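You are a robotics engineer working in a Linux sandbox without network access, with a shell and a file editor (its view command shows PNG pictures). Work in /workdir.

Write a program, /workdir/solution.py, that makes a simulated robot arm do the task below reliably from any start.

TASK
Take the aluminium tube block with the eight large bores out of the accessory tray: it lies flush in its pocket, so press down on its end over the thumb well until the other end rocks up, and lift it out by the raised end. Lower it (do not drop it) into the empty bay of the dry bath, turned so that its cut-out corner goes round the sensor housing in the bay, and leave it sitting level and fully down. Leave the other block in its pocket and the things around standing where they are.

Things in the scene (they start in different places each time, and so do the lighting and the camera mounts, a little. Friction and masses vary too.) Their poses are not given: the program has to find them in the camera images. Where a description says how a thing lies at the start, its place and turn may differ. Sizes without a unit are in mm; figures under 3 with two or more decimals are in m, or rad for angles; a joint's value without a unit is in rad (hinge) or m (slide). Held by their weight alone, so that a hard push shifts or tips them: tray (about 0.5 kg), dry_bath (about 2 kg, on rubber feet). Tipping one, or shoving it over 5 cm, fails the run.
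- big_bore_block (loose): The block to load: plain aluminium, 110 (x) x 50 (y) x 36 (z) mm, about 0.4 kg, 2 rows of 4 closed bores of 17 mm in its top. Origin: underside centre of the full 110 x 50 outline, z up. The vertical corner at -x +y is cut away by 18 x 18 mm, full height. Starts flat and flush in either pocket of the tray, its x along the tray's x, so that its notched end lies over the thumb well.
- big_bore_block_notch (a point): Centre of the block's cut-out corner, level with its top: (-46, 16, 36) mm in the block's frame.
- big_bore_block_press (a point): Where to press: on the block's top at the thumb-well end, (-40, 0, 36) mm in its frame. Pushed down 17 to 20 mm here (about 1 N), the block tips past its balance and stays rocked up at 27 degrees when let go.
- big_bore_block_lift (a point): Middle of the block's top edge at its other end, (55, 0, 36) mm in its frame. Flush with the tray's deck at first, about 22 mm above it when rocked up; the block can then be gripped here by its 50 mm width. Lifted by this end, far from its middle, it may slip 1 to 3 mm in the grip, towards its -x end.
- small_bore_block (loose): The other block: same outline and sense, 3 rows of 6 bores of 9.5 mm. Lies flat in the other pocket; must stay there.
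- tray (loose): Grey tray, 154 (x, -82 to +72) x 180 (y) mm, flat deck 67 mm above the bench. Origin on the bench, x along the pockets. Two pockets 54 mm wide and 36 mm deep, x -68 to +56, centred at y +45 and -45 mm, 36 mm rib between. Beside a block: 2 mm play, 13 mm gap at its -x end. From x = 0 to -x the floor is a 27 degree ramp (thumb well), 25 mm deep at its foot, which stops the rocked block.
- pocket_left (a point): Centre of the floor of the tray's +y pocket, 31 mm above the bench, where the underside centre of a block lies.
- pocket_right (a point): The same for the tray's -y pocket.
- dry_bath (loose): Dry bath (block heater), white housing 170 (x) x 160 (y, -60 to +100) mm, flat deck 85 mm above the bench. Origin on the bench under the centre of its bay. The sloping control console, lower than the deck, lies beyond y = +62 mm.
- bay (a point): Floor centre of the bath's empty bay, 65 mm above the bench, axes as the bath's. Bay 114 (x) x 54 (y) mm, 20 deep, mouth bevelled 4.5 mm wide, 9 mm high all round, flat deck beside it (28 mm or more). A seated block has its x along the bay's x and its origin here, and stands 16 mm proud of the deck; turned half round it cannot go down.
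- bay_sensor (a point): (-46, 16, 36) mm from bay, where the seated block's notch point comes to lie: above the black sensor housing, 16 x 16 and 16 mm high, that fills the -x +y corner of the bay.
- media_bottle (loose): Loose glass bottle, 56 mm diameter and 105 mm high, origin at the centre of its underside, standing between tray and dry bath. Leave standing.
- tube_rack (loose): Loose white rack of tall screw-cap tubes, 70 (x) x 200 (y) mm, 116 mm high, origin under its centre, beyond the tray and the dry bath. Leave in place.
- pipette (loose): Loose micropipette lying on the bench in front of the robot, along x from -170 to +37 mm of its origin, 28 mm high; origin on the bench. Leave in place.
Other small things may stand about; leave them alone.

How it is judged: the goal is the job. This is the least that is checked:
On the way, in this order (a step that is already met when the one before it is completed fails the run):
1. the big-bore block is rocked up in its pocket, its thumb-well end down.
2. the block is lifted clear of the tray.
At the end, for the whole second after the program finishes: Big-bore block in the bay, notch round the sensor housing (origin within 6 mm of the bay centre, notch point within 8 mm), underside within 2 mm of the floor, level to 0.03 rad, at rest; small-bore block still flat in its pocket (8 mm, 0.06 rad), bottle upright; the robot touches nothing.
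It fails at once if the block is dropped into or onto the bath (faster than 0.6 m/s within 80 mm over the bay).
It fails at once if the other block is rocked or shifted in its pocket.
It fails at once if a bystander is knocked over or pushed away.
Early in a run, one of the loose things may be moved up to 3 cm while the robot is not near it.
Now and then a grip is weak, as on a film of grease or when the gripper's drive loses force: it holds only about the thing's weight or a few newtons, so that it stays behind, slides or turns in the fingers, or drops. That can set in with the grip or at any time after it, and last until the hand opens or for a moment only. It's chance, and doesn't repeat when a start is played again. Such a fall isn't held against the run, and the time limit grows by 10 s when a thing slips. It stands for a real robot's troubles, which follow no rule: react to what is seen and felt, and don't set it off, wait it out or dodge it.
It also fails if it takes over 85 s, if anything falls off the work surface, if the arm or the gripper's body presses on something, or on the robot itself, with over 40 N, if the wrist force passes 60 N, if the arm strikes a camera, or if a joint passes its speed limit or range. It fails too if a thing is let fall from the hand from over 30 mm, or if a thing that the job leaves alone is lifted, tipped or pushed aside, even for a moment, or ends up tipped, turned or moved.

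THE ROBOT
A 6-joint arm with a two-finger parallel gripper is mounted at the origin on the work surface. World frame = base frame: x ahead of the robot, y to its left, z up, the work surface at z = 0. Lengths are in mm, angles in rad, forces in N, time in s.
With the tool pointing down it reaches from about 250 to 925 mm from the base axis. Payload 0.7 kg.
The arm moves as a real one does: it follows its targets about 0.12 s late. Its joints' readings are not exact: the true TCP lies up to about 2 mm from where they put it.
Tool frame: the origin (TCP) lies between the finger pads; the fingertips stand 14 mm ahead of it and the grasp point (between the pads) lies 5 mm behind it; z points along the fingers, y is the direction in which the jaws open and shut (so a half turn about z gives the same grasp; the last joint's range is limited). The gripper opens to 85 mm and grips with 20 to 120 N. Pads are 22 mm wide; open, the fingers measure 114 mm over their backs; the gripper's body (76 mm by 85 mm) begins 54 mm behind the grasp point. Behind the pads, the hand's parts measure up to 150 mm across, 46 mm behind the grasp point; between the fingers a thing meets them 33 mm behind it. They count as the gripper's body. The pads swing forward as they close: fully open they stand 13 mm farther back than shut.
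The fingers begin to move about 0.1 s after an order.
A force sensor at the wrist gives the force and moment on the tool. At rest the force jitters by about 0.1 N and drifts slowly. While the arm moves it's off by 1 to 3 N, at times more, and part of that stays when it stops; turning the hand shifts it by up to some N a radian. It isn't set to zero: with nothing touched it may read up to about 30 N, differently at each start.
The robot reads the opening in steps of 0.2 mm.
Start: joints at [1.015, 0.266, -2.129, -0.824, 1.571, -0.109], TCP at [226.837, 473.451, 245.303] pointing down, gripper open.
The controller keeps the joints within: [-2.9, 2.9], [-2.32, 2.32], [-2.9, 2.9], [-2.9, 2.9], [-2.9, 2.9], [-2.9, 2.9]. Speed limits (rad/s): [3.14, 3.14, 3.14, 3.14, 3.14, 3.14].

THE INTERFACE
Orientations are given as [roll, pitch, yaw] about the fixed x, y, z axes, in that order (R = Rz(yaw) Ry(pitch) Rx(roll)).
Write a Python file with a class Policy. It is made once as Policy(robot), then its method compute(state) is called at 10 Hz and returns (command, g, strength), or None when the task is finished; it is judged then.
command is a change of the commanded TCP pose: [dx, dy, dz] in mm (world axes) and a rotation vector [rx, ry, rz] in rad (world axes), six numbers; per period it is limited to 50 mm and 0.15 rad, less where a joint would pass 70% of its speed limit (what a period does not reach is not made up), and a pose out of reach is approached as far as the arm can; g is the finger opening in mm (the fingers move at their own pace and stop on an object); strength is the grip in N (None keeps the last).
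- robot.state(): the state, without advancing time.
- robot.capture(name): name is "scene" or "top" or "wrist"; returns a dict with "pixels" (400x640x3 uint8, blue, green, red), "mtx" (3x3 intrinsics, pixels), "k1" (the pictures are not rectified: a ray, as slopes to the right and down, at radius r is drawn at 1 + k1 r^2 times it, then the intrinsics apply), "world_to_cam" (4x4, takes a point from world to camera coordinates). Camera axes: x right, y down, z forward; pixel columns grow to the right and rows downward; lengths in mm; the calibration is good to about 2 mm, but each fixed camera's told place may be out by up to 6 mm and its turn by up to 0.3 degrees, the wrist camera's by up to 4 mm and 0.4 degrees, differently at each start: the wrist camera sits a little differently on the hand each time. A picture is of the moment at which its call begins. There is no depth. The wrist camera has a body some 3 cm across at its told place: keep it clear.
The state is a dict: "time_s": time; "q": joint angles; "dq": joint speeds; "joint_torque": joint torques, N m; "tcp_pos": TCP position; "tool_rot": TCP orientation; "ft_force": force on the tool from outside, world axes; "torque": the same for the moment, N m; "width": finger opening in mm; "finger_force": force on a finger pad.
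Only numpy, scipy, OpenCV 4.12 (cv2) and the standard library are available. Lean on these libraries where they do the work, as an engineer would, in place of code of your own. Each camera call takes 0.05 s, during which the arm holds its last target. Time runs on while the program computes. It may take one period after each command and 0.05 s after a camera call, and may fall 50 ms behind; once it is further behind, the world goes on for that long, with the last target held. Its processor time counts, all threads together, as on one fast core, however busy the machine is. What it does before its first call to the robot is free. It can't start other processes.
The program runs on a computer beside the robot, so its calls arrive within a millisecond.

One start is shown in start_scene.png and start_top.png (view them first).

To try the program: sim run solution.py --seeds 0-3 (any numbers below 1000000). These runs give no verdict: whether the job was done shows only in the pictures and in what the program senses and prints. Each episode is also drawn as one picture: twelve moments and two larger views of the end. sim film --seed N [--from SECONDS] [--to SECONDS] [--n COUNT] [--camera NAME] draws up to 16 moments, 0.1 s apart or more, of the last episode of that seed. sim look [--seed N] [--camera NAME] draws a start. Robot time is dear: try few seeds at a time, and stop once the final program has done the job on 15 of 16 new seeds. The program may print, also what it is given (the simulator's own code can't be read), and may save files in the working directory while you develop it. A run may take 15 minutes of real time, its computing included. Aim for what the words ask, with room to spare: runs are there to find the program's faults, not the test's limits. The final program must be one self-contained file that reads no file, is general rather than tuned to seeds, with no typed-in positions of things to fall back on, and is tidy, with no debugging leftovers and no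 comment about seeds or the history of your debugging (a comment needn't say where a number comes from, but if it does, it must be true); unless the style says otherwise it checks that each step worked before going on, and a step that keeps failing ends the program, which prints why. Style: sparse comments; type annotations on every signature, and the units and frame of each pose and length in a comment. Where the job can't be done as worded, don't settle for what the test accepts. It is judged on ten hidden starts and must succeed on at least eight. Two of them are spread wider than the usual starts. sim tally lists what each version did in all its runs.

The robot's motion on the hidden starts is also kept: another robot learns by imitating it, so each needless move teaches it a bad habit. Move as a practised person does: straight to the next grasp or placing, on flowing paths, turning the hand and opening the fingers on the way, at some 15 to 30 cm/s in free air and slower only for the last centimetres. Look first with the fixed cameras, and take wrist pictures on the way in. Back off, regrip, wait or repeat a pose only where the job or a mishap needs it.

View /workdir/start_scene.png

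View /workdir/start_top.png

```bash
cd /workdir; ls -la; sim --help; sim run --help; sim look --help; sim film --help; nproc; python3 -c "import cv2, scipy, numpy; print(cv2.__version__, scipy.__version__, numpy.__version__)"; python3 -c "import matplotlib"
```

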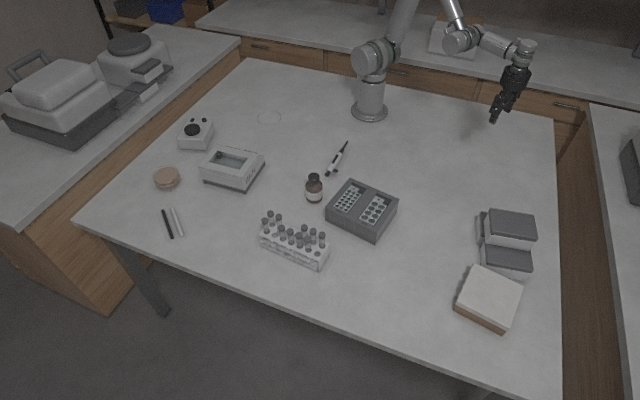

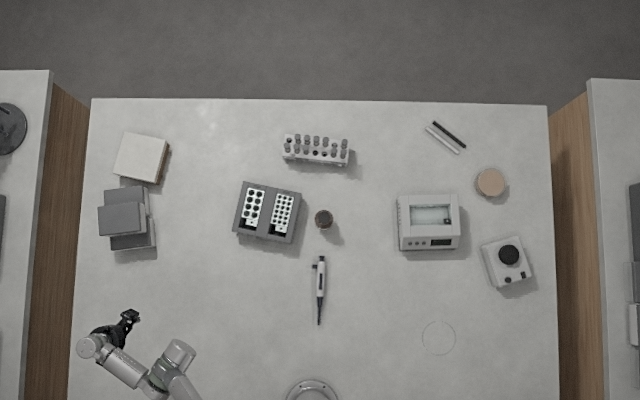

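```text
total 632
drwxr-xr-x  3 agent agent   4096 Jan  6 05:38 .
drwxr-xr-x 23 root  root    4096 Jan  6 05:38 ..
drwxr-xr-x  2 agent agent   4096 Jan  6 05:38 pics
-rw-r--r--  1 agent agent 333162 Jan  1  1970 start_scene.png
-rw-r--r--  1 agent agent 297931 Jan  1  1970 start_top.png
usage: sim [-h] {run,look,film,tally} ...

positional arguments:
  {run,look,film,tally}

options:
  -h, --help            show this help message and exit
usage: sim run [-h] [--seeds SEEDS] [--film] program

positional arguments:
  program

options:
  -h, --help     show this help message and exit
  --seeds SEEDS
  --film
usage: sim look [-h] [--seed SEED] [--camera CAMERA]

options:
  -h, --help       show this help message and exit
  --seed SEED
  --camera CAMERA
usage: sim film [-h] [--seed SEED] [--from START] [--to STOP] [--n N]
                [--camera CAMERA]

options:
  -h, --help       show this help message and exit
  --seed SEED
  --from START
  --to STOP
  --n N
  --camera CAMERA
4
4.12.0 1.16.1 2.3.5
Traceback (most recent call last):
  File "<string>", line 1, in <module>
    import matplotlib
ModuleNotFoundError: No module named 'matplotlib'
```

```bash
cd /workdir; for s in 0 1 2 3 4 5 6 7; do sim look --seed $s --camera top; done; sim look --seed 0 --camera wrist; ls pics; sim tally
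```

```text
picture: /workdir/pics/look_1.png
picture: /workdir/pics/look_2.png
picture: /workdir/pics/look_3.png
picture: /workdir/pics/look_4.png
picture: /workdir/pics/look_5.png
picture: /workdir/pics/look_6.png
picture: /workdir/pics/look_7.png
picture: /workdir/pics/look_8.png
picture: /workdir/pics/look_9.png
look_1.png
look_2.png
look_3.png
look_4.png
look_5.png
look_6.png
look_7.png
look_8.png
look_9.png
no runs yet
```

```bash
cd /workdir; python3 -c "
import cv2,numpy as np
I=[cv2.imread(f'pics/look_{i}.png') for i in range(1,10)]
print([i.shape for i in I])
I=[cv2.resize(i,(640,400)) for i in I]
cv2.imwrite('m.png',np.vstack([np.hstack(I[k:k+3]) for k in (0,3,6)]))"
```

View /workdir/m.png

```text
[(400, 640, 3), (400, 640, 3), (400, 640, 3), (400, 640, 3), (400, 640, 3), (400, 640, 3), (400, 640, 3), (400, 640, 3), (400, 640, 3)]
```

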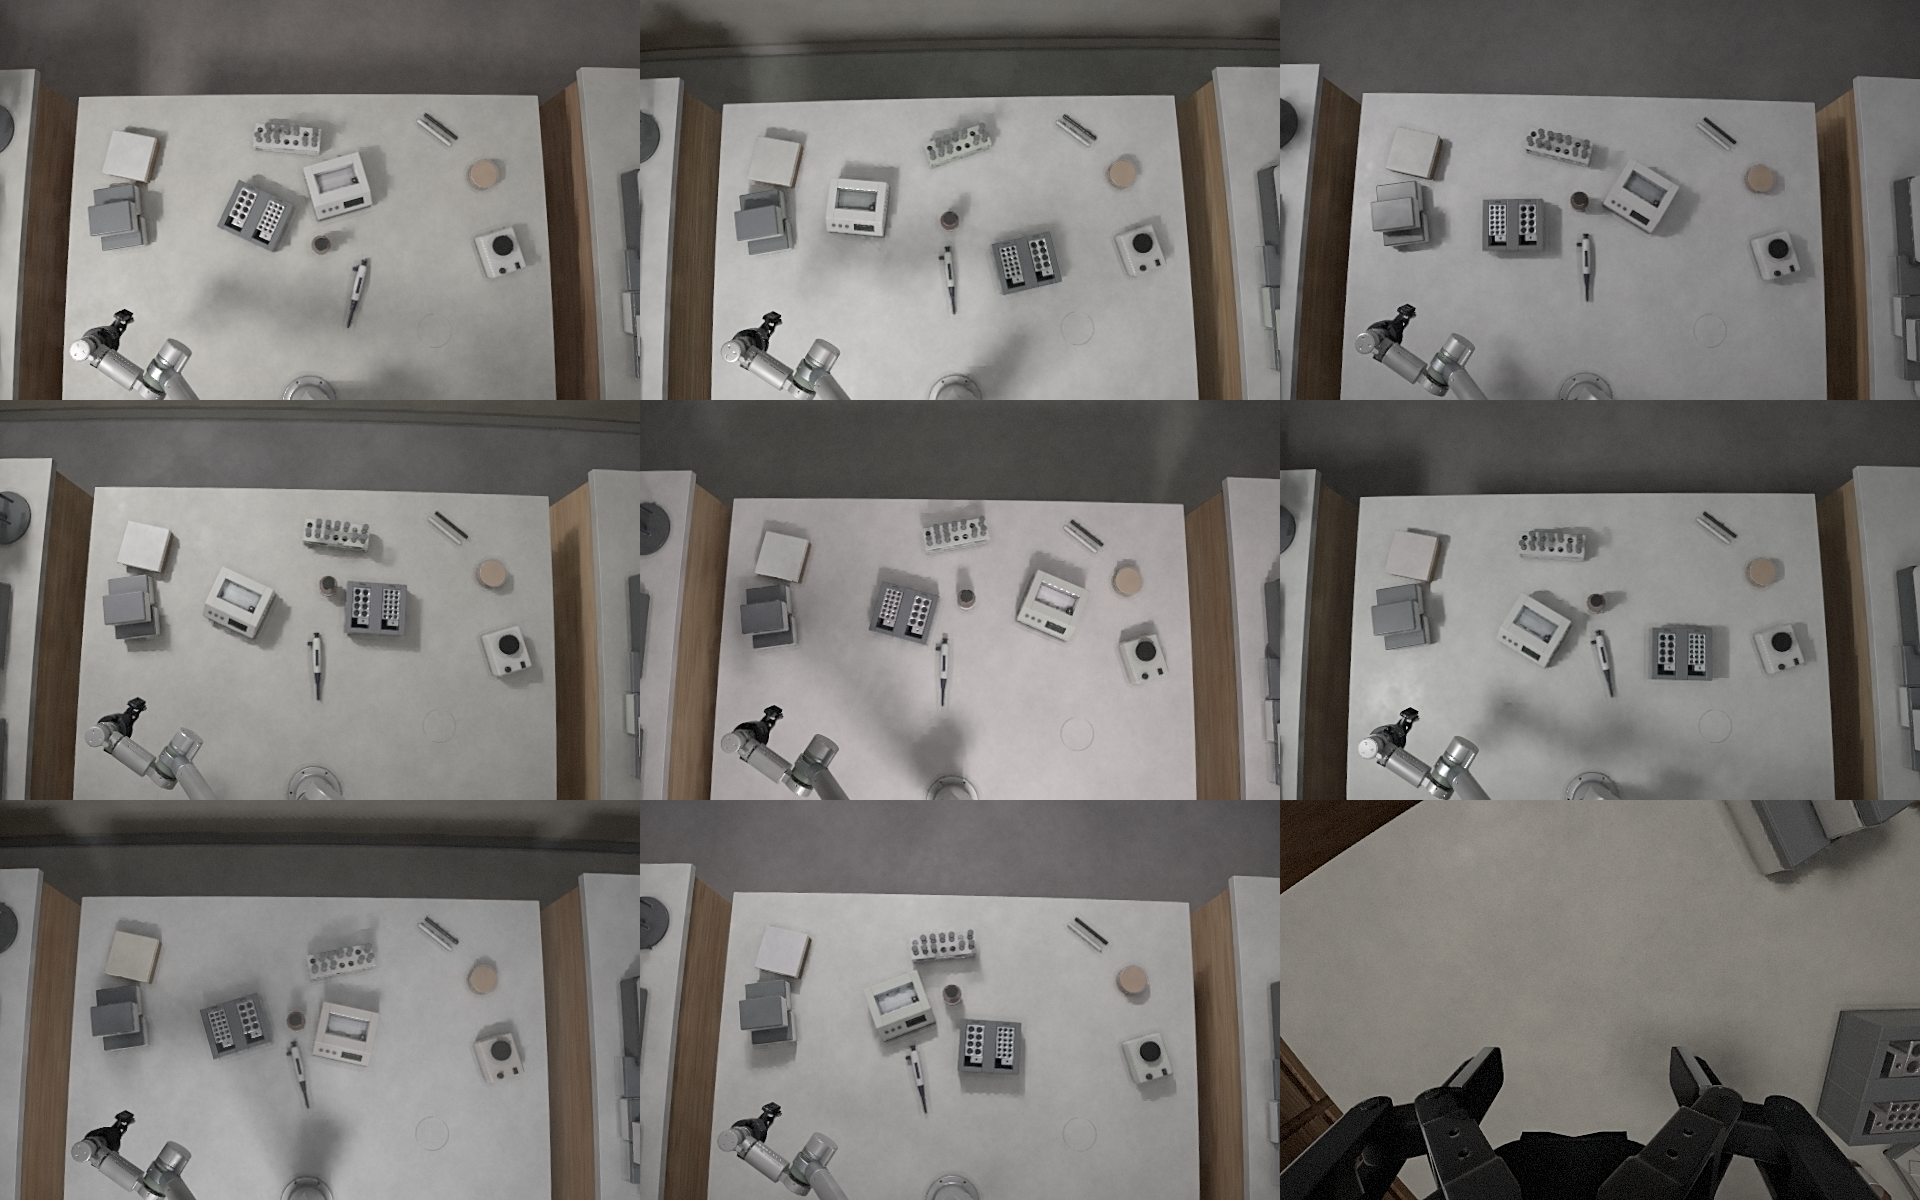

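```bash
cd /workdir; mkdir -p dev data; cat > dev/probe0.py <<'E'
import numpy as np, pickle, time
class Policy:
    def __init__(s, robot):
        s.r=robot
    def compute(s, st):
        d={n:s.r.capture(n) for n in ("top","scene","wrist")}
        d['st']=st
        np.set_printoptions(precision=4,suppress=True)
        print(st)
        for n in ("top","scene","wrist"):
            print(n,d[n]['mtx'].ravel(),d[n]['k1'],np.linalg.inv(d[n]['world_to_cam'])[:3].ravel())
        pickle.dump(d,open(f'data/start_{time.time_ns()}.pkl','wb'))
        return None
E
time sim run dev/probe0.py --seeds 0-3; ls data pics; sim tally
```

```text
seed 0: ran (1.45 s)
  peaks (forces smoothed over 0.04 s; joint_speed as a share of its limit): {'wrist_N': 0.04, 'joint_speed': 0.0}
  printed:
    {'time_s': 0.0, 'q': array([ 1.0149,  0.2662, -2.1291, -0.8231,  1.5708, -0.1091]), 'dq': array([ 0.0017, -0.0012, -0.0032, -0.0037, -0.0036, -0.0001]), 'joint_torque': array([  0.0031, -21.5129,   9.1747,  -2.5173,  -0.0009,   0.0024]), 'tcp_pos': array([226.6909, 473.2078, 244.7988]), 'tool_rot': array([-3.1414,  0.0013,  1.124 ]), 'ft_force': array([  7.5215,  14.7092, -24.6541]), 'torque': array([ 0.3455, -0.4369, -0.1538]), 'finger_force': 0.0, 'width': 85.37700000000001}
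    top [501.4632   0.     313.0214   0.     501.4632 195.2777   0.       0.
       1.    ] -0.08401367808126671 [  -0.0073   -0.9896    0.1436  401.3391   -1.        0.0071   -0.002
      -10.1858    0.001    -0.1437   -0.9896 1538.6286]
    scene [370.9631   0.     314.6482   0.     370.9631 193.1448   0.       0.
       1.    ] -0.05041154194014028 [  -0.3817    0.6866   -0.6187 1336.8073    0.9242    0.2889   -0.2496
      301.5779    0.0073   -0.6671   -0.7449  970.2554]
    wrist [280.8475   0.     323.5045   0.     280.8475 196.6492   0.       0.
       1.    ] -0.03717614659038875 [  0.902   -0.4152  -0.1185 265.397   -0.4318  -0.8677  -0.2462 530.2879
      -0.0006   0.2732  -0.9619 373.7966]
seed 1: ran (1.45 s)
  peaks (forces smoothed over 0.04 s; joint_speed as a share of its limit): {'wrist_N': 0.04, 'joint_speed': 0.0}
  printed:
    {'time_s': 0.0, 'q': array([ 1.0149,  0.2662, -2.1291, -0.8231,  1.5708, -0.1091]), 'dq': array([-0.0008,  0.0006, -0.0026, -0.0023,  0.0035,  0.0032]), 'joint_torque': array([  0.0044, -21.5205,   9.1776,  -2.5164,   0.0055,   0.0054]), 'tcp_pos': array([226.6835, 473.2066, 244.7904]), 'tool_rot': array([-3.1414,  0.0013,  1.124 ]), 'ft_force': array([  2.2603, -13.8424,  -6.3525]), 'torque': array([-0.1362,  0.0684, -0.1777]), 'finger_force': 0.0, 'width': 85.37700000000001}
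    top [501.4632   0.     313.0214   0.     501.4632 195.2777   0.       0.
       1.    ] -0.08401367808126671 [  -0.02     -0.9884    0.1503  383.8331   -0.9998    0.0205    0.0017
        0.3867   -0.0048   -0.1502   -0.9886 1559.688 ]
    scene [370.9631   0.     314.6482   0.     370.9631 193.1448   0.       0.
       1.    ] -0.05041154194014028 [  -0.3481    0.6899   -0.6347 1339.6008    0.9374    0.2611   -0.2303
      280.1642    0.0068   -0.6751   -0.7377  931.8809]
    wrist [280.8475   0.     323.5045   0.     280.8475 196.6492   0.       0.
       1.    ] -0.03717614659038875 [  0.902   -0.4152  -0.1185 265.3987  -0.4318  -0.8677  -0.2462 530.2869
      -0.0006   0.2732  -0.9619 373.7974]
seed 2: ran (1.45 s)
  peaks (forces smoothed over 0.04 s; joint_speed as a share of its limit): {'wrist_N': 0.04, 'joint_speed': 0.0}
  printed:
    {'time_s': 0.0, 'q': array([ 1.0149,  0.2662, -2.1291, -0.8231,  1.5708, -0.1091]), 'dq': array([-0.0013, -0.0017,  0.0029, -0.0008,  0.0017, -0.0028]), 'joint_torque': array([  0.0032, -21.5256,   9.1745,  -2.5174,  -0.0004,  -0.0041]), 'tcp_pos': array([226.6797, 473.2094, 244.7912]), 'tool_rot': array([-3.1415,  0.0013,  1.124 ]), 'ft_force': array([ -0.5601,  -5.4231, -21.1095]), 'torque': array([ 0.211 ,  0.2742, -0.0741]), 'finger_force': 0.0, 'width': 85.37700000000001}
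    top [501.4632   0.     313.0214   0.     501.4632 195.2777   0.       0.
       1.    ] -0.08401367808126671 [   0.0145   -0.9889    0.1478  395.2625   -0.9997   -0.0175   -0.0191
       17.342     0.0215   -0.1474   -0.9888 1564.9974]
    scene [370.9631   0.     314.6482   0.     370.9631 193.1448   0.       0.
       1.    ] -0.05041154194014028 [  -0.3789    0.6869   -0.6202 1356.1157    0.9253    0.2702   -0.266
      307.7349   -0.0151   -0.6747   -0.738   956.0247]
    wrist [280.8475   0.     323.5045   0.     280.8475 196.6492   0.       0.
       1.    ] -0.03717614659038875 [  0.902   -0.4152  -0.1185 265.4043  -0.4318  -0.8677  -0.2462 530.2838
      -0.0006   0.2732  -0.9619 373.8002]
seed 3: ran (1.45 s)
  peaks (forces smoothed over 0.04 s; joint_speed as a share of its limit): {'wrist_N': 0.04, 'joint_speed': 0.0}
  printed:
    {'time_s': 0.0, 'q': array([ 1.0149,  0.2662, -2.1291, -0.8231,  1.5708, -0.1091]), 'dq': array([-0.0019,  0.0018,  0.0009, -0.0001, -0.0012, -0.0019]), 'joint_torque': array([ -0.0017, -21.5342,   9.1732,  -2.5109,   0.0023,  -0.0008]), 'tcp_pos': array([226.6779, 473.2062, 244.7884]), 'tool_rot': array([-3.1414,  0.0013,  1.124 ]), 'ft_force': array([ 6.888 , -0.1332,  0.4371]), 'torque': array([-0.0095, -0.0887, -0.0375]), 'finger_force': 0.0, 'width': 85.37700000000001}
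    top [501.4632   0.     313.0214   0.     501.4632 195.2777   0.       0.
       1.    ] -0.08401367808126671 [   0.0233   -0.9921    0.1235  408.2922   -0.9997   -0.0225    0.0072
        0.5438   -0.0044   -0.1236   -0.9923 1565.9077]
    scene [370.9631   0.     314.6482   0.     370.9631 193.1448   0.       0.
       1.    ] -0.05041154194014028 [  -0.3728    0.6891   -0.6214 1355.3395    0.9279    0.2725   -0.2545
      292.2941   -0.0061   -0.6715   -0.741   957.2996]
    wrist [280.8475   0.     323.5045   0.     280.8475 196.6492   0.       0.
       1.    ] -0.03717614659038875 [  0.902   -0.4152  -0.1185 265.3991  -0.4318  -0.8677  -0.2462 530.2861
      -0.0006   0.2732  -0.9619 373.7969]
4 run
data:
start_1799215654213989949.pkl
start_1799215654334115582.pkl
start_1799215654342524702.pkl
start_1799215654373164900.pkl

pics:
look_1.png
look_2.png
look_3.png
look_4.png
look_5.png
look_6.png
look_7.png
look_8.png
look_9.png
version 1, dev/probe0.py: 4 runs, on seeds 0-3; peak wrist force 0 N, highest fall 0 mm, largest shift of a thing to be left alone 0 mm
The program as it stands hasn't run.

real	0m3.609s
user	0m0.023s
sys	0m0.009s
```

```bash
cd /workdir; cat > dev/v0.py <<'E'
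import pickle,glob,cv2,numpy as np
def project(c,P):
    T=c['world_to_cam'];p=P@T[:3,:3].T+T[:3,3];s=p[...,:2]/p[...,2:]
    s=s*(1+c['k1']*(s**2).sum(-1,keepdims=True));K=c['mtx']
    return s*[K[0,0],K[1,1]]+K[:2,2]
def ortho(c,z,x0=300,x1=900,y0=-500,y1=500,r=1):
    X,Y=np.meshgrid(np.arange(x1,x0,-r),np.arange(y1,y0,-r),indexing='ij')
    uv=project(c,np.stack([X,Y,0*X+z],-1).astype(float)).astype(np.float32)
    return cv2.remap(c['pixels'],uv,None,cv2.INTER_CUBIC)
if __name__=='__main__':
    I=[ortho(pickle.load(open(f,'rb'))['top'],75) for f in sorted(glob.glob('data/start*'))]
    cv2.imwrite('m.png',np.vstack([np.hstack(I[:2]),np.hstack(I[2:])]))
E
python3 dev/v0.py
```

View /workdir/m.png

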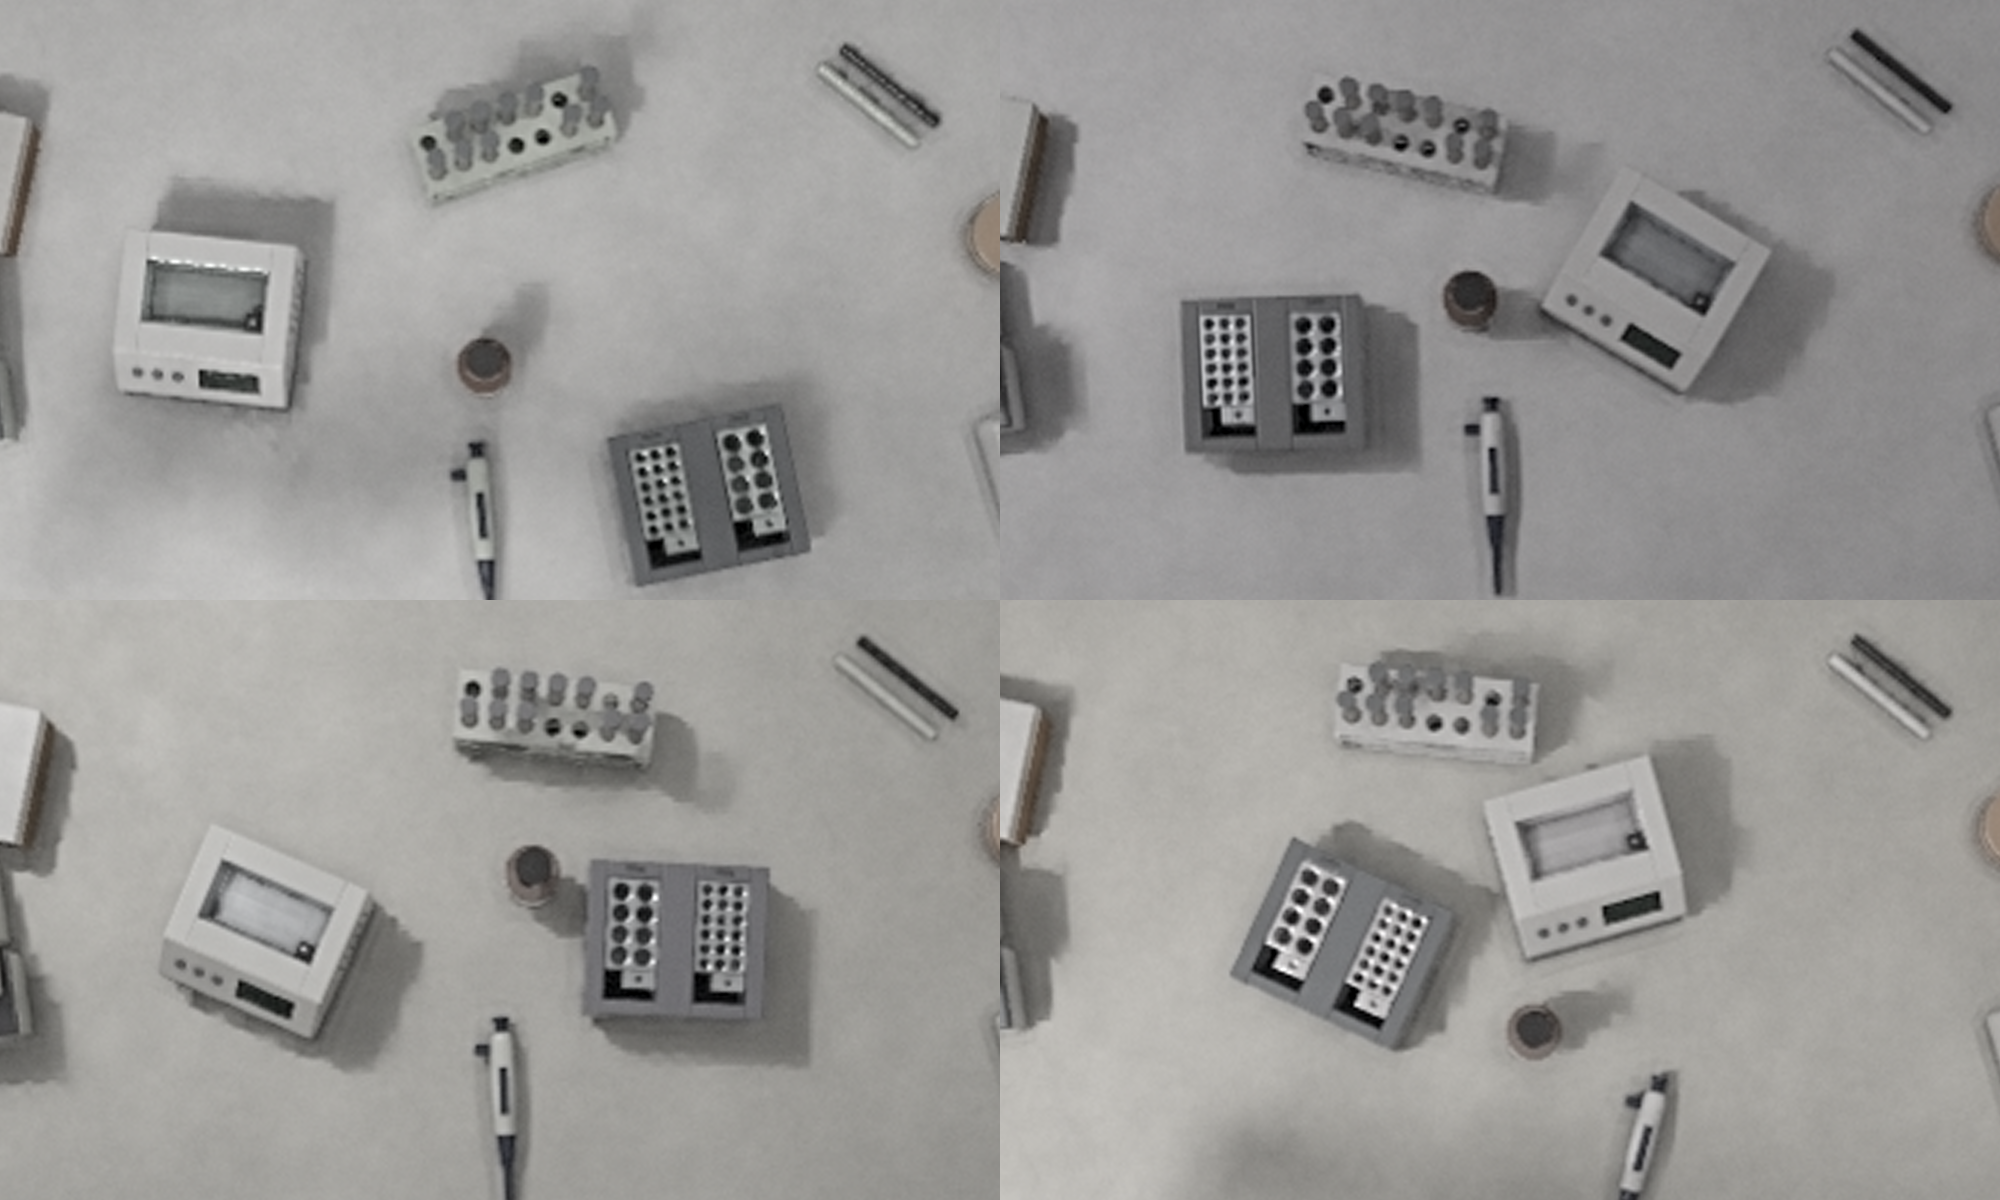

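```bash
cd /workdir; cat > dev/probe1.py <<'E'
import numpy as np, pickle, time, cv2
from scipy.spatial.transform import Rotation as Rot
def project(c,P):
    T=c['world_to_cam'];p=P@T[:3,:3].T+T[:3,3];s=p[...,:2]/p[...,2:]
    s=s*(1+c['k1']*(s**2).sum(-1,keepdims=True));K=c['mtx']
    return s*[K[0,0],K[1,1]]+K[:2,2]
def draw(kind):
    im=np.full((260,260),160,np.float32)
    def R(x0,x1,y0,y1,v): im[130+y0:130+y1,130+x0:130+x1]=v
    def C(x,y,r,v): cv2.circle(im,(int(130+x),int(130+y)),int(r),v,-1)
    if kind=='bath':
        R(-61,61,-31,31,110);R(-54,54,-24,24,140);R(-57,-41,11,27,40);R(-56,2,73,94,35)
        for x in(25,45,65):C(x,82,5,80)
    else:
        R(-82,72,-90,90,85)
        for y in(45,-45):
            R(-68,56,y-27,y+27,20);R(-55,55,y-25,y+25,175);R(-55,-37,y+7,y+25,20)
            if (y>0)==(kind=='L'):
                for x in(43,22,1,-20):
                    for d in(-12,12):C(x,y+d,8,35)
            else:
                for x in np.linspace(-28,45,6):
                    for d in(-16,0,16):C(x,y+d,5,35)
    return im
def find(c,kind,z,r=4):
    X,Y=np.meshgrid(np.arange(200,1000,r),np.arange(-620,620,r))
    uv=project(c,np.stack([X,Y,0*X+z],-1).astype(float)).astype(np.float32)
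    o=cv2.remap(cv2.cvtColor(c['pixels'],cv2.COLOR_BGR2GRAY).astype(np.float32),uv,None,cv2.INTER_LINEAR)
    hp=lambda a:cv2.GaussianBlur(a,(0,0),.7)-cv2.GaussianBlur(a,(0,0),5)
    o=hp(o);t=hp(cv2.resize(draw(kind),None,fx=1/r,fy=1/r,interpolation=cv2.INTER_AREA));best=(-1,)
    for a in range(0,360,5):
        tt=cv2.warpAffine(t,cv2.getRotationMatrix2D((32,32),-a,1),(65,65))
        _,m,_,l=cv2.minMaxLoc(cv2.matchTemplate(o,tt,cv2.TM_CCOEFF_NORMED))
        if m>best[0]:best=(m,200+(l[0]+32)*r,-620+(l[1]+32)*r,np.radians((a+180)%360-180))
    return best
class Policy:
    def __init__(s, robot):
        s.r=robot;s.g=s.run();s.log=[];s.w=85
    def compute(s, st):
        s.st=st
        return next(s.g,None)
    def go(s,p,yaw,tilt=0,v=25):
        R=Rot.from_euler('xyz',[np.pi,-tilt,yaw]);d=np.r_[p-s.p,(R*s.R.inv()).as_rotvec()]
        n=int(max(np.linalg.norm(d[:3])/v,np.linalg.norm(d[3:])/.08,2))+1
        for u in np.diff((1-np.cos(np.linspace(0,np.pi,n+1)))/2):
            yield d*u,s.w,120
            if v<10:print(round(s.st['time_s'],1),s.st['tcp_pos'],s.st['ft_force'],s.st['torque'],s.st['width'],s.st['finger_force'])
        for i in range(4): yield np.zeros(6),s.w,120
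        s.p=np.array(p,float);s.R=R
        st=s.r.state();s.log.append((st,s.r.capture('wrist')));print('at',st['time_s'],p,st['tcp_pos'],st['ft_force'],st['torque'],st['width'],st['finger_force'],st['q'])
    def run(s):
        np.set_printoptions(precision=2,suppress=True)
        s.p=s.st['tcp_pos'];s.R=Rot.from_euler('xyz',s.st['tool_rot'])
        c=s.r.capture('top');L,R,B=find(c,'L',67),find(c,'R',67),find(c,'bath',80);print(L,R,B)
        T=max(L,R);y=45 if L>R else -45
        F=lambda T,x,y,z:np.array([T[1]+x*np.cos(T[3])-y*np.sin(T[3]),T[2]+x*np.sin(T[3])+y*np.cos(T[3]),z])
        yield from s.go(F(B,44,0,170),B[3])
        yield from s.go(F(B,44,0,125),B[3])
        yield from s.go(F(B,-20,0,160),B[3])
        s.w=0
        yield from s.go(F(T,-40,y,160),T[3])
        yield from s.go(F(T,-40,y,100),T[3])
        s.w=50
        yield from s.go(F(T,10,y,130),T[3],.47)
        pickle.dump((s.log,T,y,B,c),open(f'data/p1_{time.time_ns()}.pkl','wb'))
if __name__=='__main__':
    import glob
    for f in sorted(glob.glob('data/start*')):
        c=pickle.load(open(f,'rb'))['top'];t=time.time()
        print([np.round(find(c,k,z),2) for k,z in(('L',67),('R',67),('bath',80))],time.time()-t)
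E
python3 dev/probe1.py
```

```text
[array([ 6.00e-01,  4.12e+02, -2.08e+02,  1.70e-01]), array([ 8.00e-01,  4.12e+02, -2.08e+02,  1.70e-01]), array([  0.61, 604.  , 292.  ,   1.48])] 0.2119758129119873
[array([4.30e-01, 5.32e+02, 2.28e+02, 0.00e+00]), array([  0.68, 532.  , 228.  ,   0.  ]), array([   0.74,  640.  , -168.  ,    1.05])] 0.193436861038208
[array([ 5.30e-01,  5.68e+02, -1.76e+02,  0.00e+00]), array([ 3.80e-01,  5.44e+02,  2.28e+02, -4.40e-01]), array([  0.65, 588.  , 232.  ,   1.22])] 0.19146084785461426
[array([ 6.70e-01,  5.60e+02,  1.56e+02, -4.40e-01]), array([ 4.80e-01,  5.60e+02,  1.56e+02, -4.40e-01]), array([  0.68, 664.  , -84.  ,   1.83])] 0.18325328826904297
```

```bash
cd /workdir; sim run dev/probe1.py --seeds 0-1; python3 -c "
import pickle,glob,cv2,numpy as np
for k,f in enumerate(sorted(glob.glob('data/p1_*'))):
    I=[c['pixels'] for s,c in pickle.load(open(f,'rb'))[0]]
    cv2.imwrite(f'm{k}.png',np.vstack([np.hstack(I[:3]),np.hstack(I[3:])]))
"
```

View /workdir/m0.png

View /workdir/m1.png

```text
seed 0: ran (11.29 s, 0.14 s of it while the program computed)
  peaks (forces smoothed over 0.04 s; joint_speed as a share of its limit): {'wrist_N': 2.16, 'joint_speed': 0.47}
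  printed:
    (0.6736821532249451, 560, 156, np.float64(-0.4363323129985824)) (0.4788079261779785, 560, 156, np.float64(-0.4363323129985824)) (0.6828605532646179, 664, -84, np.float64(1.8325957145940461))
    at 3.2917 [652.61 -41.5  170.  ] [652.63 -40.94 170.73] [  5.61  14.54 -24.79] [ 0.48 -0.44 -0.14] 84.995 0.0 [-0.15  0.6  -1.83 -0.87  1.57 -1.98]
    at 4.0417 [652.61 -41.5  125.  ] [653.3 -41.5 125.5] [  5.56  14.56 -24.57] [ 0.48 -0.42 -0.14] 84.995 0.0 [-0.15  0.68 -1.86 -0.97  1.57 -1.98]
    at 4.7917 [ 669.18 -103.32  160.  ] [ 668.42 -103.23  158.81] [  5.44  14.38 -24.83] [ 0.5  -0.42 -0.14] 84.995 0.0 [-0.24  0.66 -1.77 -0.85  1.57 -2.07]
    at 8.1417 [542.77 213.69 160.  ] [543.25 213.73 160.82] [  9.82  11.53 -24.54] [ 0.22 -0.16  0.  ] 0.0 0.0 [ 0.28  0.52 -2.06 -1.01  1.57  0.71]
    at 8.8917 [542.77 213.69 100.  ] [543.47 214.16 102.5 ] [  9.66  11.5  -24.56] [ 0.23 -0.17 -0.01] 0.0 0.0 [ 0.28  0.65 -2.09 -1.18  1.57  0.71]
    at 9.9417 [588.08 192.56 130.  ] [588.39 192.82 130.91] [  9.62  11.59 -23.41] [0.44 0.47 0.21] 50.042 0.0 [ 0.33  0.76 -2.15 -1.7   1.25  0.71]
seed 1: ran (9.79 s, 0.14 s of it while the program computed)
  peaks (forces smoothed over 0.04 s; joint_speed as a share of its limit): {'wrist_N': 1.99, 'joint_speed': 0.38}
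  printed:
    (0.5984759330749512, 412, -208, np.float64(0.17453292519943295)) (0.796449601650238, 412, -208, np.float64(0.17453292519943295)) (0.6148396730422974, 604, 292, np.float64(1.4835298641951802))
    at 2.2917 [607.83 335.83 170.  ] [607.62 336.54 170.97] [  2.87 -13.16  -6.31] [-0.17  0.01 -0.12] 84.995 0.0 [ 0.42  0.66 -1.7  -0.8   1.57 -1.06]
    at 3.0417 [607.83 335.83 125.  ] [608.54 336.14 125.46] [  2.72 -13.28  -6.41] [-0.18  0.03 -0.11] 84.995 0.0 [ 0.42  0.74 -1.73 -0.9   1.57 -1.06]
    at 3.7917 [602.26 272.08 160.  ] [602.61 272.08 159.56] [  2.9  -13.04  -6.57] [-0.17  0.03 -0.11] 84.995 0.0 [ 0.34  0.63 -1.82 -0.88  1.57 -1.15]
    at 6.6417 [ 380.42 -259.26  160.  ] [ 380.6  -258.59  160.58] [  0.63 -13.99  -6.33] [-0.07  0.1  -0.24] 0.0 0.0 [-0.72  0.37 -2.41 -1.21  1.57 -0.9 ]
    at 7.3917 [ 380.42 -259.26  100.  ] [ 381.33 -259.5   100.58] [  0.47 -14.24  -6.32] [-0.06  0.09 -0.22] 0.0 0.0 [-0.72  0.57 -2.45 -1.45  1.57 -0.9 ]
    at 8.4417 [ 429.66 -250.58  130.  ] [ 429.89 -250.73  131.28] [ -0.11 -14.12  -6.94] [ 0.01  0.41 -0.25] 50.042 0.0 [-0.8   0.7  -2.53 -1.94  1.95 -0.92]
seed 0 drawn, picture: /workdir/pics/film_6_0.png
seed 1 drawn, picture: /workdir/pics/film_6_1.png
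2 run
```

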